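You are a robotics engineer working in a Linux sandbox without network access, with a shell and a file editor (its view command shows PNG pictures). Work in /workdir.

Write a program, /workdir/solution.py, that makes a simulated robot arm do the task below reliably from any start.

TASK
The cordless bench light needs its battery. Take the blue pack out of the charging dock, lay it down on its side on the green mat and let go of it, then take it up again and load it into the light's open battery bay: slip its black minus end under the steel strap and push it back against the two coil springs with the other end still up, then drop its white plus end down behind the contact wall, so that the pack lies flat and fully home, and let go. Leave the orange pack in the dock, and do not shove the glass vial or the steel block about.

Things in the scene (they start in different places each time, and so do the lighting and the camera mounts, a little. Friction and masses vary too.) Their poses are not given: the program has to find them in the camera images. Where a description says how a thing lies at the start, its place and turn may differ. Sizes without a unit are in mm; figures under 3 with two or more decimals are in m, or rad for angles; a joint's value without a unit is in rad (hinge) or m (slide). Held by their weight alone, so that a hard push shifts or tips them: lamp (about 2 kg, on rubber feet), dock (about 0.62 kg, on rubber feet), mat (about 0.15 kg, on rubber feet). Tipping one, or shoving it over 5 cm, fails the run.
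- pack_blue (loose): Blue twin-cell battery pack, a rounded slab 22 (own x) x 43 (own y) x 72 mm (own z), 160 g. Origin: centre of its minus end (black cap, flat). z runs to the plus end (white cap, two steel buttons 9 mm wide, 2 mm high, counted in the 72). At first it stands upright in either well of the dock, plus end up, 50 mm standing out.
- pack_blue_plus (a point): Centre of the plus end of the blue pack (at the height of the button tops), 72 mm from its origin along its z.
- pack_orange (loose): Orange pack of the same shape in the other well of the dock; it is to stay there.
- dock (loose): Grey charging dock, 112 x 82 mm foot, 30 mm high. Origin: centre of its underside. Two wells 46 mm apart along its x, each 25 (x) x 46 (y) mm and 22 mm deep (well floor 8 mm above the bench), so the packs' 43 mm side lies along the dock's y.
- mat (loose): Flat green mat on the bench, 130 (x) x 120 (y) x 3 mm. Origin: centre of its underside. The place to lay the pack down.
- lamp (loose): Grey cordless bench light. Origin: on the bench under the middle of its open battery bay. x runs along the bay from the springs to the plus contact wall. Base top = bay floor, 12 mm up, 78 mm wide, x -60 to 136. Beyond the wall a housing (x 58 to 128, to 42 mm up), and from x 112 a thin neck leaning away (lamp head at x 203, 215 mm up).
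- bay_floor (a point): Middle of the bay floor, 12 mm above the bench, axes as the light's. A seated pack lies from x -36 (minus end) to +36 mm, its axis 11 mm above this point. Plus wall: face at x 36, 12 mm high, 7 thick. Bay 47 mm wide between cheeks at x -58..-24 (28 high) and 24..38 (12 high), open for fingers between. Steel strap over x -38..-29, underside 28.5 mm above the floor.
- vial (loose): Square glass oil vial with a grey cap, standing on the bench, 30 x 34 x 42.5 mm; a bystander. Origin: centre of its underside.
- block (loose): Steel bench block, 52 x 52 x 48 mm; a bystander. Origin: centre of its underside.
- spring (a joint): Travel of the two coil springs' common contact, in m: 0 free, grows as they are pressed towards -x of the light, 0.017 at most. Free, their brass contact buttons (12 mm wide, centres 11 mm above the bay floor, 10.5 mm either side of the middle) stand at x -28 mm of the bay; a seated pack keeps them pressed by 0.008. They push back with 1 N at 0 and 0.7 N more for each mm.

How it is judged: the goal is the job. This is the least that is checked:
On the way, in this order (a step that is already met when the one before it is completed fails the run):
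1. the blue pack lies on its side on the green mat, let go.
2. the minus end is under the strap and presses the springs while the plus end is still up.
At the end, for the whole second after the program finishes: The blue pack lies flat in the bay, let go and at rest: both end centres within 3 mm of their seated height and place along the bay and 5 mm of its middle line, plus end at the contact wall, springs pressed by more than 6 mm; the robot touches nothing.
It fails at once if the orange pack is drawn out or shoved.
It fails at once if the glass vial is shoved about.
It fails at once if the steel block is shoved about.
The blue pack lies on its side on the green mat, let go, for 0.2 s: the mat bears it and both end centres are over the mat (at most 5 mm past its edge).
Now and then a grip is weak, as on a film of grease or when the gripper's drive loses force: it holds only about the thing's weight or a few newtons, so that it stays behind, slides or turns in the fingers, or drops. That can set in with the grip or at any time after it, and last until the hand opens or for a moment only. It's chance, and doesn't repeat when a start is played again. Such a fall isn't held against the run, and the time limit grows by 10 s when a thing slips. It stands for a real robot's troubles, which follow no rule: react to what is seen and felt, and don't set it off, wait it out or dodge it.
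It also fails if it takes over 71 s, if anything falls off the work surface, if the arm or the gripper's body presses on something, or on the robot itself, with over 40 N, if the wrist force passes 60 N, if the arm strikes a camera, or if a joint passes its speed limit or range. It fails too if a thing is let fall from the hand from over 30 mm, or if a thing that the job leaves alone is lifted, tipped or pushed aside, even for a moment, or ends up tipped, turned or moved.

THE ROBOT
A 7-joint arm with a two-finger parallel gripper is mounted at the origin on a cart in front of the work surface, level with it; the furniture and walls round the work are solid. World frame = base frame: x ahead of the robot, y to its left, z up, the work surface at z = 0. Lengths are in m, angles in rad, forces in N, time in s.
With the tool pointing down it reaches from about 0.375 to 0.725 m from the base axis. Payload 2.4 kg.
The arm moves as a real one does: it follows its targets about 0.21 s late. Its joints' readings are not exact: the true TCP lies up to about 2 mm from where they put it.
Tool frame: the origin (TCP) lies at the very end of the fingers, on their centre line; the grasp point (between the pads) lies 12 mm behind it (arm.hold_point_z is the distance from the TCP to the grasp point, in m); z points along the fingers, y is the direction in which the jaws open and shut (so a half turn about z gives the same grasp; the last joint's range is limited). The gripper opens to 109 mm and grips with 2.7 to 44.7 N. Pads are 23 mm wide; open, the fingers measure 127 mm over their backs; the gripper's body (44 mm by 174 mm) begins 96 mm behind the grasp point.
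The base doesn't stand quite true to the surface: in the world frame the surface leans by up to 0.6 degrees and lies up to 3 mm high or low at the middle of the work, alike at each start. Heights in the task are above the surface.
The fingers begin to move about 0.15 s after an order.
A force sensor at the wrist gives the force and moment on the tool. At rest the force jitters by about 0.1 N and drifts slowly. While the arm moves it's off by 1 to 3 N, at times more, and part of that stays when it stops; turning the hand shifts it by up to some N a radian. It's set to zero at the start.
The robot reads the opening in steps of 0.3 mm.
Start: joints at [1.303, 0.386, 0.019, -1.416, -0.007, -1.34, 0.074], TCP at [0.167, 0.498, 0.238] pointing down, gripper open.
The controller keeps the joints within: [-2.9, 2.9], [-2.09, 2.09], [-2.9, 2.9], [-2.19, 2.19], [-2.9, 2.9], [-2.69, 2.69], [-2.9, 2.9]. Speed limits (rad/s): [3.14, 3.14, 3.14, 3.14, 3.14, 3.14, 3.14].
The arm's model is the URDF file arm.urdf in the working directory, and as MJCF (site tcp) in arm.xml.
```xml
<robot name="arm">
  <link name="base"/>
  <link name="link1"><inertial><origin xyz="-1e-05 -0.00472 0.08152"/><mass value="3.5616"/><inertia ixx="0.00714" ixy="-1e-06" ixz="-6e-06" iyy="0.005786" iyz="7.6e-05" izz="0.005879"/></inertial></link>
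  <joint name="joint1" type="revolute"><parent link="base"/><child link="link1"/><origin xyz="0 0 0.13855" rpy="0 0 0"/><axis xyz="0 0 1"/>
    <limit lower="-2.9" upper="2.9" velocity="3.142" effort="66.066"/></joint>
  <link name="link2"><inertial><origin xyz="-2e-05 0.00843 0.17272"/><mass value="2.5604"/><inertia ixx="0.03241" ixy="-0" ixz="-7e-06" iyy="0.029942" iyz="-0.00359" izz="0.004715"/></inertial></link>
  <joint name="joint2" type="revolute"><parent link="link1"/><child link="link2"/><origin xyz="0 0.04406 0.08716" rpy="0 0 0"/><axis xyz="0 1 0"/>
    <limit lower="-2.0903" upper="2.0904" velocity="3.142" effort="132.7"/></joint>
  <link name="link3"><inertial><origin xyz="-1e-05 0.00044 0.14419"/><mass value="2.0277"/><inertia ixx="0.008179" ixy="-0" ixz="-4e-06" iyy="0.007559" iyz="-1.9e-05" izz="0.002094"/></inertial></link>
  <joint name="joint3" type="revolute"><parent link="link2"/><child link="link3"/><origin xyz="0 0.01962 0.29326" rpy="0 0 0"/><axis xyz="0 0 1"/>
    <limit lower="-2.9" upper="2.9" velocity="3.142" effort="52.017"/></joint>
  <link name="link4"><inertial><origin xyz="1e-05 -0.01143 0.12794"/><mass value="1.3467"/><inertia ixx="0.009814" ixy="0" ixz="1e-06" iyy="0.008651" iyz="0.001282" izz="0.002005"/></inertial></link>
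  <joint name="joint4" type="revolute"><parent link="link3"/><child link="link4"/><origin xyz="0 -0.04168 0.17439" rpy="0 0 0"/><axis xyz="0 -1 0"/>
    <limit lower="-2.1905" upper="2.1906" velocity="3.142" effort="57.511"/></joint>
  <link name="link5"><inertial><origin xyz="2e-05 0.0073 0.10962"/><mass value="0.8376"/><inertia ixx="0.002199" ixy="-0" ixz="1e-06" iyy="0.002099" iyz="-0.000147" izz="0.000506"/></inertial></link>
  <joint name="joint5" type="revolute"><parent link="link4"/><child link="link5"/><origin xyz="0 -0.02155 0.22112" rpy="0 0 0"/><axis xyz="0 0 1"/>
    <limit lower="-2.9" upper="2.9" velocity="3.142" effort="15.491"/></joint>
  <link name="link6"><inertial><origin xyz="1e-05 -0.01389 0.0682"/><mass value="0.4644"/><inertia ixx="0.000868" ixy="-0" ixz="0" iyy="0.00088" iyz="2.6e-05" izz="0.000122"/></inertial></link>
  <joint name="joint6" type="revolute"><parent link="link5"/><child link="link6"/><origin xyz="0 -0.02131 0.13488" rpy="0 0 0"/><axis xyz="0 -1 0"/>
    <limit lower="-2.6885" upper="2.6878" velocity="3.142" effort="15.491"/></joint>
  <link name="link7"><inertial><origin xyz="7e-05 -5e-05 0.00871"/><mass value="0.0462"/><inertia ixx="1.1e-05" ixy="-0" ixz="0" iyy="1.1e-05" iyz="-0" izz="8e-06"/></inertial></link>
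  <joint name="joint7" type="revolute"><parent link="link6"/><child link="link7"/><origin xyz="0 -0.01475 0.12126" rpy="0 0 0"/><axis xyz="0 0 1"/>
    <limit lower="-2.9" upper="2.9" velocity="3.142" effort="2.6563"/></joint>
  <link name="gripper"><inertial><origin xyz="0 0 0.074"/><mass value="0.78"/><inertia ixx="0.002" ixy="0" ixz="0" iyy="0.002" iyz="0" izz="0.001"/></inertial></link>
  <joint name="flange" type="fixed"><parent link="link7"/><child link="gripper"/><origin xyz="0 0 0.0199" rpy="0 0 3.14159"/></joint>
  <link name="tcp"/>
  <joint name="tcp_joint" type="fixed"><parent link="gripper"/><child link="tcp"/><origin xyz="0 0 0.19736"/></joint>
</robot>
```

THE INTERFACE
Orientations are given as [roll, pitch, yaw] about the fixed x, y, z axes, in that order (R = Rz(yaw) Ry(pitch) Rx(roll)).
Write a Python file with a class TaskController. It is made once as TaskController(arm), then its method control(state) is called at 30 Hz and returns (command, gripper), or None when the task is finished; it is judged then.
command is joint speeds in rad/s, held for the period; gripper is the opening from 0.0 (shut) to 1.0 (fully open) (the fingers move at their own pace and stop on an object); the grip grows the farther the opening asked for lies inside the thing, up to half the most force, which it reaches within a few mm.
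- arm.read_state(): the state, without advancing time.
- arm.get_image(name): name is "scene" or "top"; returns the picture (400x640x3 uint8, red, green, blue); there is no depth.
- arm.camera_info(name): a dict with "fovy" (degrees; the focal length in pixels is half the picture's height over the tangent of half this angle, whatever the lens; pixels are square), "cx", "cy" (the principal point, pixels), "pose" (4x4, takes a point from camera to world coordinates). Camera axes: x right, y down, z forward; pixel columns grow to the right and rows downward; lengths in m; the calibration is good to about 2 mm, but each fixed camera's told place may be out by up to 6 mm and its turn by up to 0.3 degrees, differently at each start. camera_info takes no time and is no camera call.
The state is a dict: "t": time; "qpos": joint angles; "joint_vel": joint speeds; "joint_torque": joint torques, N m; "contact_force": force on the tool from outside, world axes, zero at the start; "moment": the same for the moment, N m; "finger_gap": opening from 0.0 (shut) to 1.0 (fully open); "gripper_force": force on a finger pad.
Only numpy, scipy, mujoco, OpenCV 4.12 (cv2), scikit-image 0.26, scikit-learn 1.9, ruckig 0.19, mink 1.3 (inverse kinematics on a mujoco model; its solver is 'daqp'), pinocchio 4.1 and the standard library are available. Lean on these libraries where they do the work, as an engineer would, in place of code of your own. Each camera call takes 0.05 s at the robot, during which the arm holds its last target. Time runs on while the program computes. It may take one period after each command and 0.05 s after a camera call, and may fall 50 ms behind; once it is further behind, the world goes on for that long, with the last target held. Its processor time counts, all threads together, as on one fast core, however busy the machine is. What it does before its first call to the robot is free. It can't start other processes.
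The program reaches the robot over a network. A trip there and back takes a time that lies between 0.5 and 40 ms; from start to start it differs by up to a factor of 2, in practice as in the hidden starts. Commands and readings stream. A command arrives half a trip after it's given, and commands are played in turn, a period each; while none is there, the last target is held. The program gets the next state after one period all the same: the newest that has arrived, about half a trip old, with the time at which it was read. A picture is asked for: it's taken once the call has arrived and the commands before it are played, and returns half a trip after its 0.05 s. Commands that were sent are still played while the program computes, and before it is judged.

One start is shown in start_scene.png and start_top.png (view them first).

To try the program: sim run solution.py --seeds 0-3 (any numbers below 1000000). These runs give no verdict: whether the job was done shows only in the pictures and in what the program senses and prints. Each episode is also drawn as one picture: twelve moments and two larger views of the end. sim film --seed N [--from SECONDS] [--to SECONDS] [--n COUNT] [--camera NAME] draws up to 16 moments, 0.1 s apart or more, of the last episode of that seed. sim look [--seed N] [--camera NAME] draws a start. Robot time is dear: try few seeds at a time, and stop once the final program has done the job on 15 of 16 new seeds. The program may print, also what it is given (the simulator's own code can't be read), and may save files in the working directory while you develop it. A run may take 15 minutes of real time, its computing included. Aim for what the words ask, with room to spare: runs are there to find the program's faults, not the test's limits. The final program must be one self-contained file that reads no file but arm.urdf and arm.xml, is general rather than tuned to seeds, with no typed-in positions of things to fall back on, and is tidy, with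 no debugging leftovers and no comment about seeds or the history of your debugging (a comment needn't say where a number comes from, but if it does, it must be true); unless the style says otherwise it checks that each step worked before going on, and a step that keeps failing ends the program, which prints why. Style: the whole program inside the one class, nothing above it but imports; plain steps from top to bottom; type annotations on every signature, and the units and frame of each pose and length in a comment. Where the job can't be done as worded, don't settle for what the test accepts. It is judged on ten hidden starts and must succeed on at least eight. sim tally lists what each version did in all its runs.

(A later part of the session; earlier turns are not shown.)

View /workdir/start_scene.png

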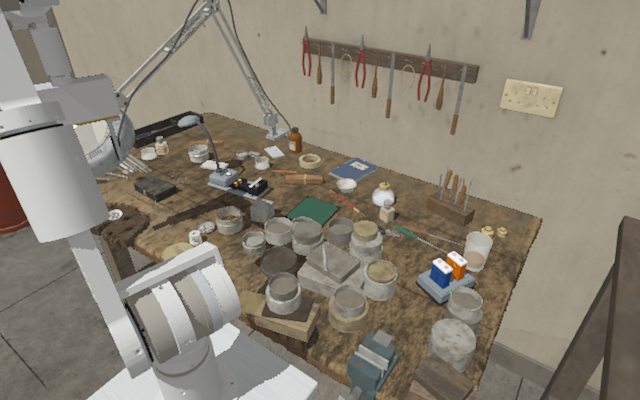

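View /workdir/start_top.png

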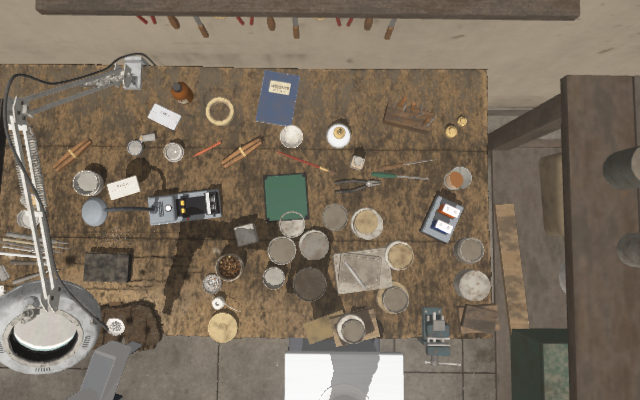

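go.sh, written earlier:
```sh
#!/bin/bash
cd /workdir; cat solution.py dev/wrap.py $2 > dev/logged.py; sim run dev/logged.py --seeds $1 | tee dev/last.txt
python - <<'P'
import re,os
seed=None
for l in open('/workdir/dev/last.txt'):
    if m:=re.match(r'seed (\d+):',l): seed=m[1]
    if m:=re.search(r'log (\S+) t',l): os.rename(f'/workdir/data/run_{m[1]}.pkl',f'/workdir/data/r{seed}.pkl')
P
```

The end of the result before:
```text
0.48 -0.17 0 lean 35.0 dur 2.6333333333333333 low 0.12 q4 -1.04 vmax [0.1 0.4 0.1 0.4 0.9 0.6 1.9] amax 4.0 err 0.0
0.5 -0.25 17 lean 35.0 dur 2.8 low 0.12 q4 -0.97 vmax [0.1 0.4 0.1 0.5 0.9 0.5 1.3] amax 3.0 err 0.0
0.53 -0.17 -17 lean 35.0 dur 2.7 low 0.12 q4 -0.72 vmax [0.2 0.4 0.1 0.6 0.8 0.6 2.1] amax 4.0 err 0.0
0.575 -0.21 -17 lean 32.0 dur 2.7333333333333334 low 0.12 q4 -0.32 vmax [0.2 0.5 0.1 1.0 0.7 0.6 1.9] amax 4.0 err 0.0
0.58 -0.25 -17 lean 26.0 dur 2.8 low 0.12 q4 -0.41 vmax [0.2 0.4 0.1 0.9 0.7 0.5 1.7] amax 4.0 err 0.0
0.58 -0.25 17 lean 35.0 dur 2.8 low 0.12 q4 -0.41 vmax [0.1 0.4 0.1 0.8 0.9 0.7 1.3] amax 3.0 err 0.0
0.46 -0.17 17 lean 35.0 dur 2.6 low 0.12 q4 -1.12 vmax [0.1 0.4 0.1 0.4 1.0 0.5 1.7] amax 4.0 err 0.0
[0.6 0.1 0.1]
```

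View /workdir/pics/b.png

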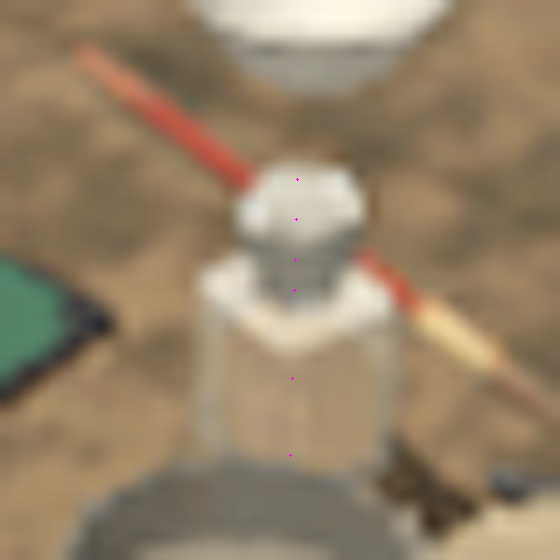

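```bash
cd /workdir && cat -n solution.py | sed -n 1,520p
```

```bash
cd /workdir && cat -n solution.py | sed -n 520,800p
```

```bash
cd /workdir && cat -n solution.py | sed -n '800,$p'; cat dev/go.sh dev/wrap.py dev/sum.py dev/ed.py
```

```text
     1	from collections import deque
     2	from typing import Any, Callable, Generator, Optional
     3	
     4	import cv2
     5	import mink
     6	import mujoco
     7	import numpy as np
     8	import ruckig
     9	from scipy.optimize import least_squares
    10	from scipy.spatial.transform import Rotation
    11	
    12	
    13	class TaskController:
    14	    """Takes the blue pack from the dock, lays it on the mat and loads it into the light.
    15	
    16	    Lengths are in m, angles in rad, forces in N and times in s, unless marked otherwise.
    17	    A pose is a 4x4 matrix from a thing's own frame to the world, unless marked otherwise.
    18	    Steps that move the arm are generators that yield one joint target per period.
    19	    """
    20	
    21	    Steps = Generator[np.ndarray, None, Any]
    22	    Placed = list[tuple[list, np.ndarray]]  # shapes, each with its pose
    23	
    24	    PERIOD = 1 / 30
    25	    TRIES = 5
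    26	    CAMERAS = ("top", "scene")
    27	    UP = np.array([0.0, 0.0, 1.0])  # world
    28	    FULL_GAP = 0.109  # between the pads
    29	    JOINT_RANGE = np.array([2.9, 2.09, 2.9, 2.19, 2.9, 2.69, 2.9])
    30	    CLEAR_HEIGHT = 0.125  # world z above the tins, jars and tools that crowd the bench
    31	    LOW_HEIGHT = 0.08  # world z above the light's base and the steel block
    32	    LOADING_LEAN = np.radians(10)  # of the hand towards the plus end of a flat pack
    33	    MAX_LEAN = np.radians(52)  # of the hand from upright, with its body clear of the vial
    34	
    35	    # A shape is a list of boxes in the thing's own frame, in mm:
    36	    # (x from, x to, y from, y to, z from, z to, radius of the edges along z, colour).
    37	    PACK = [(-11, 11, -21.5, 21.5, 0, 6, 4, "black"),
    38	            (-11, 11, -21.5, 21.5, 6, 63, 4, "blue"),
    39	            (-11, 11, -21.5, 21.5, 63, 70, 4, "white")]
    40	    PACK_SIZE = np.array([0.022, 0.043, 0.072])  # pack frame
    41	    PACK_CENTRE = np.array([0.0, 0.0, 0.036])  # pack frame
    42	    DOCK = [(-54, 54, -39, 39, 0, 30, 0, "grey")]  # its +x points to the blue pack's well
    43	    WELL = np.array([0.023, 0.0, 0.008])  # dock frame, floor of the blue pack's well
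    44	    DOCKED_BLUE = [(12, 34, -21.5, 21.5, 30, 71, 4, "blue"),
    45	                   (12, 34, -21.5, 21.5, 71, 78, 4, "white")]
    46	    DOCKED_ORANGE = [(-34, -12, -21.5, 21.5, 30, 71, 4, "orange"),
    47	                     (-34, -12, -21.5, 21.5, 71, 78, 4, "white")]
    48	    MAT = [(-61.5, 61.5, -56.5, 56.5, 2, 3, 0, "green")]  # the green inside its dark border
    49	    LAMP = [(-60, 136, -38.5, 38.5, 5, 12, 3, "grey"),  # base
    50	            (-38, -29, -29, 29, 40.5, 42, 0, "white"),  # strap
    51	            (-24, 24, -23.5, 23.5, 12, 12.2, 0, "black"),  # bay floor
    52	            (35.7, 43.3, 3.5, 17.5, 24, 24.5, 0, "brass"),  # plus contacts
    53	            (35.7, 43.3, -17.5, -3.5, 24, 24.5, 0, "brass")]
    54	    LAMP_WALLS = [(-58, -24, 23.5, 29.5, 12, 40, 0, "black"),
    55	                  (-58, -24, -29.5, -23.5, 12, 40, 0, "black"),
    56	                  (-58, -53, -29.5, 29.5, 12, 40, 0, "black"),
    57	                  (24, 38, 23.5, 29.5, 12, 24, 0, "black"),
    58	                  (24, 38, -29.5, -23.5, 12, 24, 0, "black"),
    59	                  (36, 43, -29.5, 29.5, 12, 24, 0, "black"),
    60	                  (58, 128, -35, 35, 12, 42, 0, "grey")]
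    61	    BAY_FLOOR = 0.012  # lamp frame z
    62	    LINKS = {"link2": (75, 293), "link3": (60, 200), "link4": (60, 221),
    63	             "link5": (45, 160), "link6": (30, 141)}  # half width and length in mm
    64	
    65	    # How far a fit may move a thing along and about the world axes.
    66	    LEVEL = np.array([0.005, 0.005, 0.0001, 0.0005, 0.0005, 0.1])
    67	    FREE = np.array([0.004, 0.004, 0.004, 0.08, 0.08, 0.08])
    68	
    69	    def __init__(self, arm: Any) -> None:
    70	        self.model = mujoco.MjModel.from_xml_path("arm.xml")
    71	        self.config = mink.Configuration(self.model)
    72	        self.tool_task = mink.FrameTask("tcp", "site", position_cost=1.0, orientation_cost=0.3)
    73	        self.elbow_task = mink.PostureTask(self.model, cost=[0, 0, 3e-3, 0, 1e-3, 0, 0])
    74	        self.arm = arm
    75	        self.state = arm.read_state()
    76	        self.recent = deque([self.state], maxlen=4)  # the last few states
    77	        self.joints = np.array(self.state["qpos"])  # where the joints are wanted
    78	        self.trim = np.zeros(7)  # added to that, so that their readings get there
    79	        self.sent = self.joints.copy()  # the sum of all commands so far
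    80	        self.zero = np.zeros(6)  # force and moment that count as none
    81	        self.gap = self.FULL_GAP  # the opening asked for
    82	        self.tool_error = np.zeros(3)  # world, from the TCP by the readings to the TCP as seen
    83	        self.home = self._tool(self.joints)  # TCP pose
    84	        self.info = {name: arm.camera_info(name) for name in self.CAMERAS}
    85	        self.camera = {name: np.array(self.info[name]["pose"]) for name in self.CAMERAS}  # poses
    86	        self.hand_edges = {name: [] for name in self.CAMERAS}  # all sightings of the hand
    87	        self.dock = self.mat = self.lamp = self.pack = np.eye(4)  # poses, set by the survey
    88	        self.held = np.eye(4)  # pose of the gripped pack in the tool frame
    89	        self.lamp_view = self.pack_view = {}  # the views in which these two were found
    90	        self.pack_slack = self.FREE
    91	        self.obstructed = 0  # how often something was in the fingers' way since the last pick
    92	        self.steps = self._job()
    93	
    94	    def control(self, state: dict) -> Optional[tuple[np.ndarray, float]]:
    95	        self.state = state
    96	        self.recent.append(state)
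    97	        try:
    98	            self.joints = next(self.steps)
    99	        except StopIteration:
   100	            return None
   101	        except RuntimeError as reason:
   102	            print(f"Stopped: {reason}.")
   103	            return None
   104	        speeds = (self.joints + self.trim - self.sent) / self.PERIOD
   105	        speeds /= max(1.0, np.abs(speeds).max() / 2.8)
   106	        self.sent = self.sent + speeds * self.PERIOD
   107	        return speeds, self.gap / self.FULL_GAP
   108	
   109	    # ------------------------------------------------------------------ the job
   110	
   111	    def _job(self) -> Steps:
   112	        yield from self._survey()
   113	        yield from self._lay_on_mat()
   114	        for _ in range(self.TRIES):
   115	            if not self._loading_grasps():
   116	                yield from self._lay_on_mat()
   117	            felt_home = False
   118	            if (yield from self._pick(self._loading_grasps(), self._plan_hover)):
   119	                felt_home = yield from self._load()
   120	            yield from self._find_pack()
   121	            minus, plus = self._ends(self.lamp)
   122	            if self._is_in_bay() and minus[0] < -0.03:
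   123	                looks_flat = plus[2] - minus[2] < 0.005
   124	                if (felt_home and looks_flat) or (yield from self._press_down()):
   125	                    print("The pack is seated in the bay.")
   126	                    return
   127	        raise RuntimeError("the pack would not go home in the bay")
   128	
   129	    def _survey(self) -> Steps:
   130	        """Shows the hand to the cameras to correct their poses, and finds the things."""
   131	        first = self._look()
   132	        blue = self._spots(first, "scene", "blue", 0.06, 15)  # world
   133	        if not blue:
   134	            raise RuntimeError("the blue pack is not to be seen")
   135	        beside_dock = [blue[0][0], blue[0][1] + 0.14, self.CLEAR_HEIGHT + 0.01]  # world
   136	        show = self._hand_pose(beside_dock, self._unit([0.1, -0.35, 1.0]), [0.0, 1.0, 0.0])
   137	        self.gap = 0.06
   138	        yield from self._move(min(self._either_way(show), key=self._joint_travel), speed=0.6)
   139	        second = yield from self._stop_and_look()
   140	        self._find_dock(first)
   141	        self._find_mat(first)
   142	        self._find_lamp(second)
   143	        self.trim = self.joints - self.arm.read_state()["qpos"]
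   144	
   145	    def _lay_on_mat(self) -> Steps:
   146	        """Leaves the pack lying flat on the mat, let go."""
   147	        for _ in range(self.TRIES):
   148	            grasps = self._flat_grasps() if self._is_flat() else self._standing_grasps()
   149	            if (yield from self._pick(grasps, self._plan_set_down)):
   150	                yield from self._set_down()
   151	            yield from self._find_pack()
   152	            if self._is_on_mat():
   153	                return
   154	        raise RuntimeError("the pack would not lie on the mat")
   155	
   156	    def _pick(self, grasps: list[np.ndarray], plan_next: Callable) -> Steps:
   157	        """Grips and lifts the pack with the best of the grasps (TCP poses); True if it came."""
   158	        grasp = self._choose_grasp(grasps, plan_next)
   159	        self.held = np.linalg.inv(grasp) @ self.pack
   160	        self.gap = self._held_width() + 0.02
   161	        yield from self._move(self._shifted(grasp, 0.04 * self.UP), 0.4, self.CLEAR_HEIGHT)
   162	
   163	        # A look at the hand here takes out the errors of the cameras and of the arm.
   164	        yield from self._stop_and_look()
   165	        self._refit_pack()
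   166	        grasp = self.pack @ np.linalg.inv(self.held)
   167	        if (yield from self._move(grasp, speed=0.06, limit=5.0)):
   168	            print("The fingers met something on the way to the pack.")
   169	            self.obstructed += 1
   170	            yield from self._let_go()
   171	            return False
   172	        yield from self._rest()
   173	        self._zero_force()
   174	
   175	        yield from self._set_gap(self._held_width() - 0.014, 0.05)
   176	        self.held = np.linalg.inv(self._tool(self.state["qpos"])) @ self.pack
   177	        self.held[1, 3] -= self._apply(self.held, self.PACK_CENTRE)[1]
   178	        if not self._is_holding():
   179	            print("The fingers missed the pack.")
   180	            yield from self._let_go()
   181	            return False
   182	
   183	        if self._is_in_bay():
   184	            yield from self._back_out_of_bay()
   185	        start = self._tool(self.joints)
   186	        most = 14.0 if self._is_flat() else 6.5  # the pull at which the dock would come up too
   187	        stuck = yield from self._move(self._shifted(start, 0.045 * self.UP), speed=0.07,
   188	                                      until=lambda: self._force()[2] < -most)
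   189	        yield from self._wait(0.15)
   190	        if stuck or not self._is_holding():
   191	            print("The pack did not come along.")
   192	            if stuck:
   193	                yield from self._lower(start)
   194	            yield from self._let_go()
   195	            return False
   196	        self.obstructed = 0
   197	        return True
   198	
   199	    def _set_down(self) -> Steps:
   200	        """Carries the pack to the mat, lowers it until the mat bears it, and lets go."""
   201	        for slips in range(4):
   202	            rest = self._plan_set_down(self.held)
   203	            if rest is None:
   204	                raise RuntimeError("the hand cannot set the pack down as it holds it")
   205	            tool = self._tool(self.joints)
   206	            hanging = max(0.0, tool[2, 3] - self._underside(tool @ self.held))
   207	            yield from self._move(self._shifted(rest, 0.06 * self.UP), 0.35,
   208	                                  self.CLEAR_HEIGHT + hanging if slips == 0 else 0.0)
   209	            view = yield from self._stop_and_look()
   210	            if not self._is_holding():
   211	                print("The pack dropped on the way to the mat.")
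   212	                yield from self._let_go()
   213	                return
   214	            if slips == 3 or not self._has_slipped(view):
   215	                break
   216	        if (yield from self._lower(rest)) and not slips:
   217	            pack = self._tool(self.state["qpos"]) @ self.held
   218	            rise = self._underside(pack) - self.mat[2, 3] - 0.003
   219	            print("mat rise", rise)
   220	            if abs(rise) < 0.006:
   221	                self.mat = self._shifted(self.mat, rise * self.UP)
   222	        yield from self._let_go(self._tool(self.joints) @ self._pose([0, 0, -0.09]))
   223	
   224	    def _load(self) -> Steps:
   225	        """Carries the pack to the light, loads it and lets go; True if it was felt to go home."""
   226	        near = self._is_on_mat() or self._is_in_bay()
   227	        yield from self._move(self._plan_hover(self.held), 0.3,
   228	                              self.LOW_HEIGHT if near else self.CLEAR_HEIGHT + 0.01)
   229	        view = yield from self._stop_and_look()
   230	        if not self._is_holding():
   231	            print("The pack dropped on the way to the light.")
   232	            yield from self._let_go()
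   233	            return False
   234	        if self._has_slipped(view):
   235	            yield from self._set_down()
   236	            return False
   237	        self._refit_lamp()
   238	        home = ((yield from self._feel_floor()) and (yield from self._hook_under_strap())
   239	                and (yield from self._drop_plus_end()) and (yield from self._ease_off()))
   240	        yield from self._let_go(self._in_bay(-0.03, 0.1, np.degrees(self.LOADING_LEAN)))
   241	        return home
   242	
   243	    def _feel_floor(self) -> Steps:
   244	        """Touches the bay floor with the minus end in front of the cheeks, to learn its height."""
   245	        touched = yield from self._lower(self._in_bay(-0.014, 0.0, 17))
   246	        _, z, _ = self._bay_place(self.state["qpos"])
   247	        print("floor", touched, z)
   248	        if not touched or abs(z) > 0.005:
   249	            print("The bay floor was not felt where it should be.")
   250	            return False
   251	        self.lamp = self._shifted(self.lamp, z * self.UP)
   252	        self._refit_lamp()
   253	        return True
   254	
   255	    def _hook_under_strap(self) -> Steps:
   256	        """Slides the minus end under the strap and against the springs, with the plus end up.
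   257	        The light's feet hold little more than the springs need, so the push is set by force."""
   258	        for _ in range(3):
   259	            yield from self._move(self._in_bay(-0.015, 0.0025, 16.5), speed=0.03)
   260	            yield from self._rest()
   261	            self._zero_force()
   262	            x, push, lead = -0.015, 0.0, 0.0  # lamp x asked for
< truncated lines 263-285 >
...e springs held pressed; True once the pack
   286	        bears on the floor. Should it land on the wall, the push grows until it slides off."""
   287	        x, z, tilt = self._bay_place(self.joints)  # as asked for
   288	        for tick in range(170):
   289	            push, _, bearing = self._bay_force()
   290	            _, height, slope = self._bay_place(self.state["qpos"])
   291	            if height < 0.002 and slope < 1.5 and bearing > 5.5:
   292	                print("down", tick, height, slope, self._lead(), self._bay_force())
   293	                return True
   294	            if push < 4.5 or self._lead() > 0.011:
   295	                break
   296	            wanted = 7.7 + 0.3 * np.clip(bearing, 0, 8)
   297	            x -= np.clip(0.0035 * (wanted - push), -0.005, 0.006) * self.PERIOD
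   298	            pace = np.clip((7.5 - bearing) / 3, -1, min(1, tick / 8)) * self.PERIOD  # s
   299	            if tilt > -0.3:
   300	                x, tilt = x - 0.002 * pace, tilt - 8 * pace
   301	            if tilt < 2:
   302	                z -= 0.005 * pace
   303	            yield self._follow(self._in_bay(x, z, tilt))
   304	        print("The plus end did not go down behind the wall.", tick, height, slope, self._lead(), self._bay_force())
   305	        return False
   306	
   307	    def _ease_off(self) -> Steps:
   308	        """Lets the springs push the pack forward; True if the wall soon takes their force."""
   309	        deepest, _, _ = self._bay_place(self.state["qpos"])
   310	        x, z, tilt = self._bay_place(self.joints)
   311	        unloaded = yield from self._move(self._in_bay(x + 0.016, z + 0.002, tilt), speed=0.014,
   312	                                         until=lambda: self._bay_force()[0] < 3.0)
   313	        print("wall", unloaded, self._bay_place(self.state["qpos"])[0], deepest, self._bay_force())
   314	        return unloaded and self._bay_place(self.state["qpos"])[0] - deepest < 0.005
   315	
   316	    def _press_down(self) -> Steps:
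   317	        """Presses on the pack near its plus end; True if its top is then at the seated height."""
   318	        top = self._apply(self.lamp, [0.018, 0, self.BAY_FLOOR + self.PACK_SIZE[0]])  # world
   319	        pose = min(self._either_way(self._hand_pose(top, self.UP, self.lamp[:3, 1])),
   320	                   key=self._joint_travel)
   321	        self.gap = 0.012
   322	        yield from self._move(self._shifted(pose, 0.04 * self.UP), speed=0.2)
   323	        yield from self._lower(self._shifted(pose, 0.005 * self.UP), press=8.0, depth=0.016)
   324	        yield from self._wait(0.2)
   325	        proud = self._tool(self.state["qpos"])[2, 3] - top[2]
   326	        print("proud", proud)
   327	        yield from self._move(self._shifted(pose, 0.1 * self.UP), speed=0.2)
   328	        if abs(proud) > 0.0025:
   329	            print("The pack is not flat in the bay.")
   330	            self.gap = 0.06
   331	            yield from self._find_pack()
   332	        return abs(proud) <= 0.0025
   333	
   334	    def _back_out_of_bay(self) -> Steps:
   335	        """Draws a gripped pack out from under the strap, plus end first."""
   336	        x, z, tilt = self._bay_place(self.joints)
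   337	        if x < -0.018:
   338	            if tilt < 9:
   339	                yield from self._move(self._in_bay(x - 0.006, z + 0.001, 12), speed=0.006)
   340	            yield from self._move(self._in_bay(-0.013, z + 0.002, 17), speed=0.025)
   341	            yield from self._wait(0.2)
   342	
   343	    def _lower(self, rest: np.ndarray, press: float = 1.5, depth: float = 0.007) -> Steps:
   344	        """Lowers the TCP to a pose, and up to depth below it, until it bears on something with
   345	        the force press; True if it did."""
   346	        yield from self._move(self._shifted(rest, 0.006 * self.UP), speed=0.08, limit=4.5)
   347	        yield from self._wait(0.3)
   348	        self._zero_force()
   349	        touched = yield from self._move(self._shifted(rest, -depth * self.UP), speed=0.008,
   350	                                        until=lambda: self._force()[2] > press)
   351	        if touched:
   352	            yield np.array(self.state["qpos"])
   353	        return touched
   354	
   355	    def _let_go(self, away: Optional[np.ndarray] = None) -> Steps:
   356	        """Opens the fingers and withdraws the TCP to a pose, or else straight up."""
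   357	        yield from self._wait(0.1)
   358	        yield from self._set_gap(self._held_width() + 0.02, 0.08)
   359	        if away is None:
   360	            away = self._tool(self.joints)
   361	            away[2, 3] = max(away[2, 3] + 0.01, self.CLEAR_HEIGHT)
   362	        yield from self._move(away, speed=0.2)
   363	
   364	    # ------------------------------------------------------------------ grasps and places
   365	
   366	    def _standing_grasps(self) -> list[np.ndarray]:
   367	        """TCP poses at the top of a standing pack, leaning so that it can be laid flat."""
   368	        axes = self.pack[:3, :3].T
   369	        tall = 1 + np.argmax(np.abs(axes[1:, 2]))
   370	        up = axes[tall] * np.sign(axes[tall, 2])
   371	        top = self._apply(self.pack, self.PACK_CENTRE) + up * self.PACK_SIZE[tall] / 2  # world
   372	        outward = axes[0] * np.sign(axes[0] @ top)
   373	        return [self._hand_pose(top + 0.0015 * side - 0.0185 * up,
   374	                                np.cos(lean) * up + np.sin(lean) * side, axes[3 - tall])
   375	                for side in (outward, -outward) for lean in np.radians([35, 32, 29, 26])]
   376	
   377	    def _flat_grasps(self) -> list[np.ndarray]:
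   378	        """TCP poses across a lying pack; in the bay, in the gap between the cheeks.
   379	        The hand stays nearly upright, which keeps the wrist out of the things beyond the light."""
   380	        along = (0.004, 0.02, -0.018)[self.obstructed % 3]  # pack z, from centre to grasp point
   381	        if self._is_in_bay():
   382	            centre = self._ends(self.lamp).mean(axis=0)  # lamp frame
   383	            along = np.clip(along, -0.005 - centre[0], 0.01 - centre[0])
   384	        pitch = np.arcsin(self.pack[2, 2])
   385	        lean = pitch + np.clip(self.LOADING_LEAN - pitch, -0.2, 0.2)  # from the pack's normal
   386	        up = self.pack[:3, 0] * np.sign(self.pack[2, 0])
   387	        back = np.cos(lean) * up + np.sin(lean) * self.pack[:3, 2]
   388	        height = 0.003 + 0.0115 * (np.cos(lean) + abs(np.sin(lean)))  # above the pack's underside
   389	        point = self._apply(self.pack, self.PACK_CENTRE + [0, 0, along]) + (height - 0.011) * up
   390	        return [self._hand_pose(point - self.arm.hold_point_z * back, back, self.pack[:3, 1])]
   391	
   392	    def _loading_grasps(self) -> list[np.ndarray]:
   393	        """Those of the flat grasps that leave the hand room at the light while loading."""
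   394	        def fits(grasp: np.ndarray) -> bool:
   395	            tool = np.linalg.inv(self.pack) @ grasp  # pack frame
   396	            along = self._apply(tool, [0, 0, -self.arm.hold_point_z])[2]
   397	            return 0.035 < along < 0.045 and abs(np.arcsin(-tool[2, 2]) - self.LOADING_LEAN) < 0.05
   398	        return list(filter(fits, self._flat_grasps())) if self._is_flat() else []
   399	
   400	    def _choose_grasp(self, grasps: list[np.ndarray], plan_next: Callable) -> np.ndarray:
   401	        """The first grasp with which the arm reaches the pack and the next place too."""
   402	        for grasp in grasps:
   403	            options = []
   404	            for pose in self._either_way(grasp):
   405	                onward = plan_next(np.linalg.inv(pose) @ self.pack)
   406	                lifted = self._raised(self._shifted(pose, 0.045 * self.UP), pose[2, 3] + 0.11)
   407	                path = [pose, lifted, onward]
   408	                joints = [None if stop is None else self._reach(stop) for stop in path]
   409	                if all(q is not None for q in joints):
   410	                    loaded, empty = np.abs([joints[2] - joints[0], joints[0] - self.joints]).max(1)
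   411	                    options.append((loaded + 0.3 * empty, pose))
   412	            if options:
   413	                return min(options, key=lambda option: option[0])[1]
   414	        raise RuntimeError("the pack is out of reach")
   415	
   416	    def _plan_set_down(self, held: np.ndarray) -> Optional[np.ndarray]:
   417	        """TCP pose at which the held pack rests on the mat: flat if the hand can lean so far."""
   418	        leans = np.arctan2(held[0, :3] * -np.sign(held[2, :3]), np.abs(held[2, :3]))
   419	        standing = 1 + np.argmin(np.abs(held[1, 1:3]))
   420	        lean = leans[0] if abs(leans[0]) < self.MAX_LEAN + np.radians(14) else leans[standing]
   421	        lean = np.clip(lean, -self.MAX_LEAN, self.MAX_LEAN)
   422	
   423	        # A hand that leans far leans away from the light, and keeps its body near the mat.
   424	        away = np.arctan2(*(self.mat - self.lamp)[[1, 0], 3]) + (np.pi if lean < 0 else 0)
   425	        turns = np.radians([0, -20, 20] if abs(lean) > np.radians(40) else range(0, 360, 30))
   426	        poses = []
   427	        for turn in turns:
   428	            pose = np.eye(4)
   429	            pose[:3, :3] = Rotation.from_euler("ZY", [away + turn, np.pi + lean]).as_matrix()
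   430	            pack = pose @ held
   431	            lowest = min(self._underside(pack), -0.0115 * abs(np.sin(lean)))  # pack or fingertip
   432	            pose[:3, 3] = self.mat[:3, 3] - [*self._apply(pack, self.PACK_CENTRE)[:2], lowest - 0.003]
   433	            pose[:2, 3] += 0.022 * pose[:2, 2]
   434	            if all(self._reach(self._shifted(pose, z * self.UP)) is not None for z in (0, 0.08)):
   435	                poses.append(pose)
   436	        if len(turns) > 3:
   437	            poses.sort(key=self._joint_travel)
   438	        return poses[0] if poses else None
   439	
   440	    def _plan_hover(self, held: np.ndarray) -> np.ndarray:
   441	        """TCP pose that holds the pack above the bay."""
   442	        return self._in_bay(-0.01, 0.042, 8, held)
   443	
   444	    def _in_bay(self, x: float, z: float, tilt: float,
   445	                held: Optional[np.ndarray] = None) -> np.ndarray:
   446	        """TCP pose that holds the pack at _pack_in_bay(x, z, tilt), either face up."""
   447	        held = self.held if held is None else held
   448	        face_up = self._pose([0, 0, 0], [0, 0, np.pi if held[2, 0] > 0 else 0])
   449	        return self._pack_in_bay(x, z, tilt) @ face_up @ np.linalg.inv(held)
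   450	
   451	    def _pack_in_bay(self, x: float, z: float, tilt: float) -> np.ndarray:
   452	        """Pose of the pack with the lower edge of its minus end at lamp x and z above the bay
   453	        floor, and its plus end up by tilt degrees."""
   454	        edge = self._pose([x, 0, self.BAY_FLOOR + z], [0, np.radians(90 - tilt), 0])  # lamp frame
   455	        return self.lamp @ edge @ self._pose([-self.PACK_SIZE[0] / 2, 0, 0], [0, 0, np.pi])
   456	
   457	    def _bay_place(self, joints: np.ndarray) -> tuple[float, float, float]:
   458	        """The x, z and tilt of _pack_in_bay at which joint angles put the held pack."""
   459	        pack = np.linalg.inv(self.lamp) @ self._tool(joints) @ self.held  # lamp frame
   460	        edge = self._apply(pack, [-self.PACK_SIZE[0] / 2 * np.sign(pack[2, 0]), 0, 0])
   461	        return edge[0], edge[2] - self.BAY_FLOOR, np.degrees(np.arcsin(pack[2, 2]))
   462	
   463	    def _bay_force(self) -> np.ndarray:
   464	        """The force on the tool since it was last zeroed, lamp axes."""
   465	        return self._force() @ self.lamp[:3, :3]
   466	
   467	    def _lead(self) -> float:
   468	        """How much farther the hand has gone into the bay than the springs' force accounts for."""
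   469	        x, z, tilt = self._bay_place(self.state["qpos"])
   470	        push = self._bay_force()[0]
   471	        meets = -0.028 + (0.017 - z) * np.tan(np.radians(tilt))  # lamp x, at the contacts' top
   472	        return max(0.0, meets - x) if push < 1.5 else meets - (push - 1.0) / 700 - x
   473	
   474	    # ------------------------------------------------------------------ checks
   475	
   476	    def _ends(self, frame: np.ndarray) -> np.ndarray:
   477	        """The centres of the pack's minus and plus end in the frame with the given pose."""
   478	        return self._apply(np.linalg.inv(frame) @ self.pack, [[0, 0, 0], 2 * self.PACK_CENTRE])
   479	
   480	    def _is_flat(self) -> bool:
   481	        return abs(self.pack[2, 0]) > 0.75
   482	
   483	    def _is_on_mat(self) -> bool:
   484	        ends = self._ends(self.mat)
   485	        return self._is_flat() and np.all(np.abs(ends - [0, 0, 0.014]) < [0.062, 0.057, 0.008])
   486	
   487	    def _is_in_bay(self) -> bool:
   488	        minus, plus = self._ends(self.lamp)
   489	        return (self._is_flat() and plus[0] - minus[0] > 0.06
   490	                and -0.045 < minus[0] < 0 and abs(minus[1]) < 0.012 and minus[2] < 0.035)
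   491	
   492	    def _underside(self, pack: np.ndarray) -> float:
   493	        """World z of the lowest point of the pack at a pose."""
   494	        return self._apply(pack, self.PACK_CENTRE)[2] - np.abs(pack[2, :3]) @ self.PACK_SIZE / 2
   495	
   496	    def _held_width(self) -> float:
   497	        """The pack's size between the pads."""
   498	        return self.PACK_SIZE[np.argmax(np.abs(self.held[1, :3]))]
   499	
   500	    def _is_holding(self) -> bool:
   501	        return abs(self.state["finger_gap"] * self.FULL_GAP - self._held_width()) < 0.006
   502	
   503	    def _has_slipped(self, view: dict) -> bool:
   504	        """Whether the pack is seen to have moved in the fingers; if so, notes where it is now."""
   505	        tool = view["tool"]
   506	
   507	        def best_near(pack: np.ndarray, degrees: range, slide: float, step: float) -> tuple:
   508	            pivot = self._apply(tool, [0, 0, -self.arm.hold_point_z])  # world
   509	            poses = [self._turned(pack, pivot, np.radians(turn) * tool[:3, 1]) for turn in degrees]
   510	            slides = self._grid(slide, step)[:, :2] @ tool[:3, [0, 2]].T  # world
   511	            return self._search(view, self.PACK, poses, slides, [])
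   512	        _, as_gripped, _ = best_near(tool @ self.held, range(-3, 4, 3), 0.002, 0.001)
   513	        seen, _, _ = best_near(tool @ self.held, range(-120, 121, 10), 0.024, 0.004)
   514	        seen, score, share = best_near(seen, range(-9, 10, 3), 0.0045, 0.0015)
   515	        print("slip?", round(as_gripped / score, 3), round(share, 3))
   516	        if as_gripped > 0.88 * score:
   517	            return False
   518	        print("The pack has slipped in the fingers.")
   519	        self.held = np.linalg.inv(tool) @ seen
   520	        return True
```

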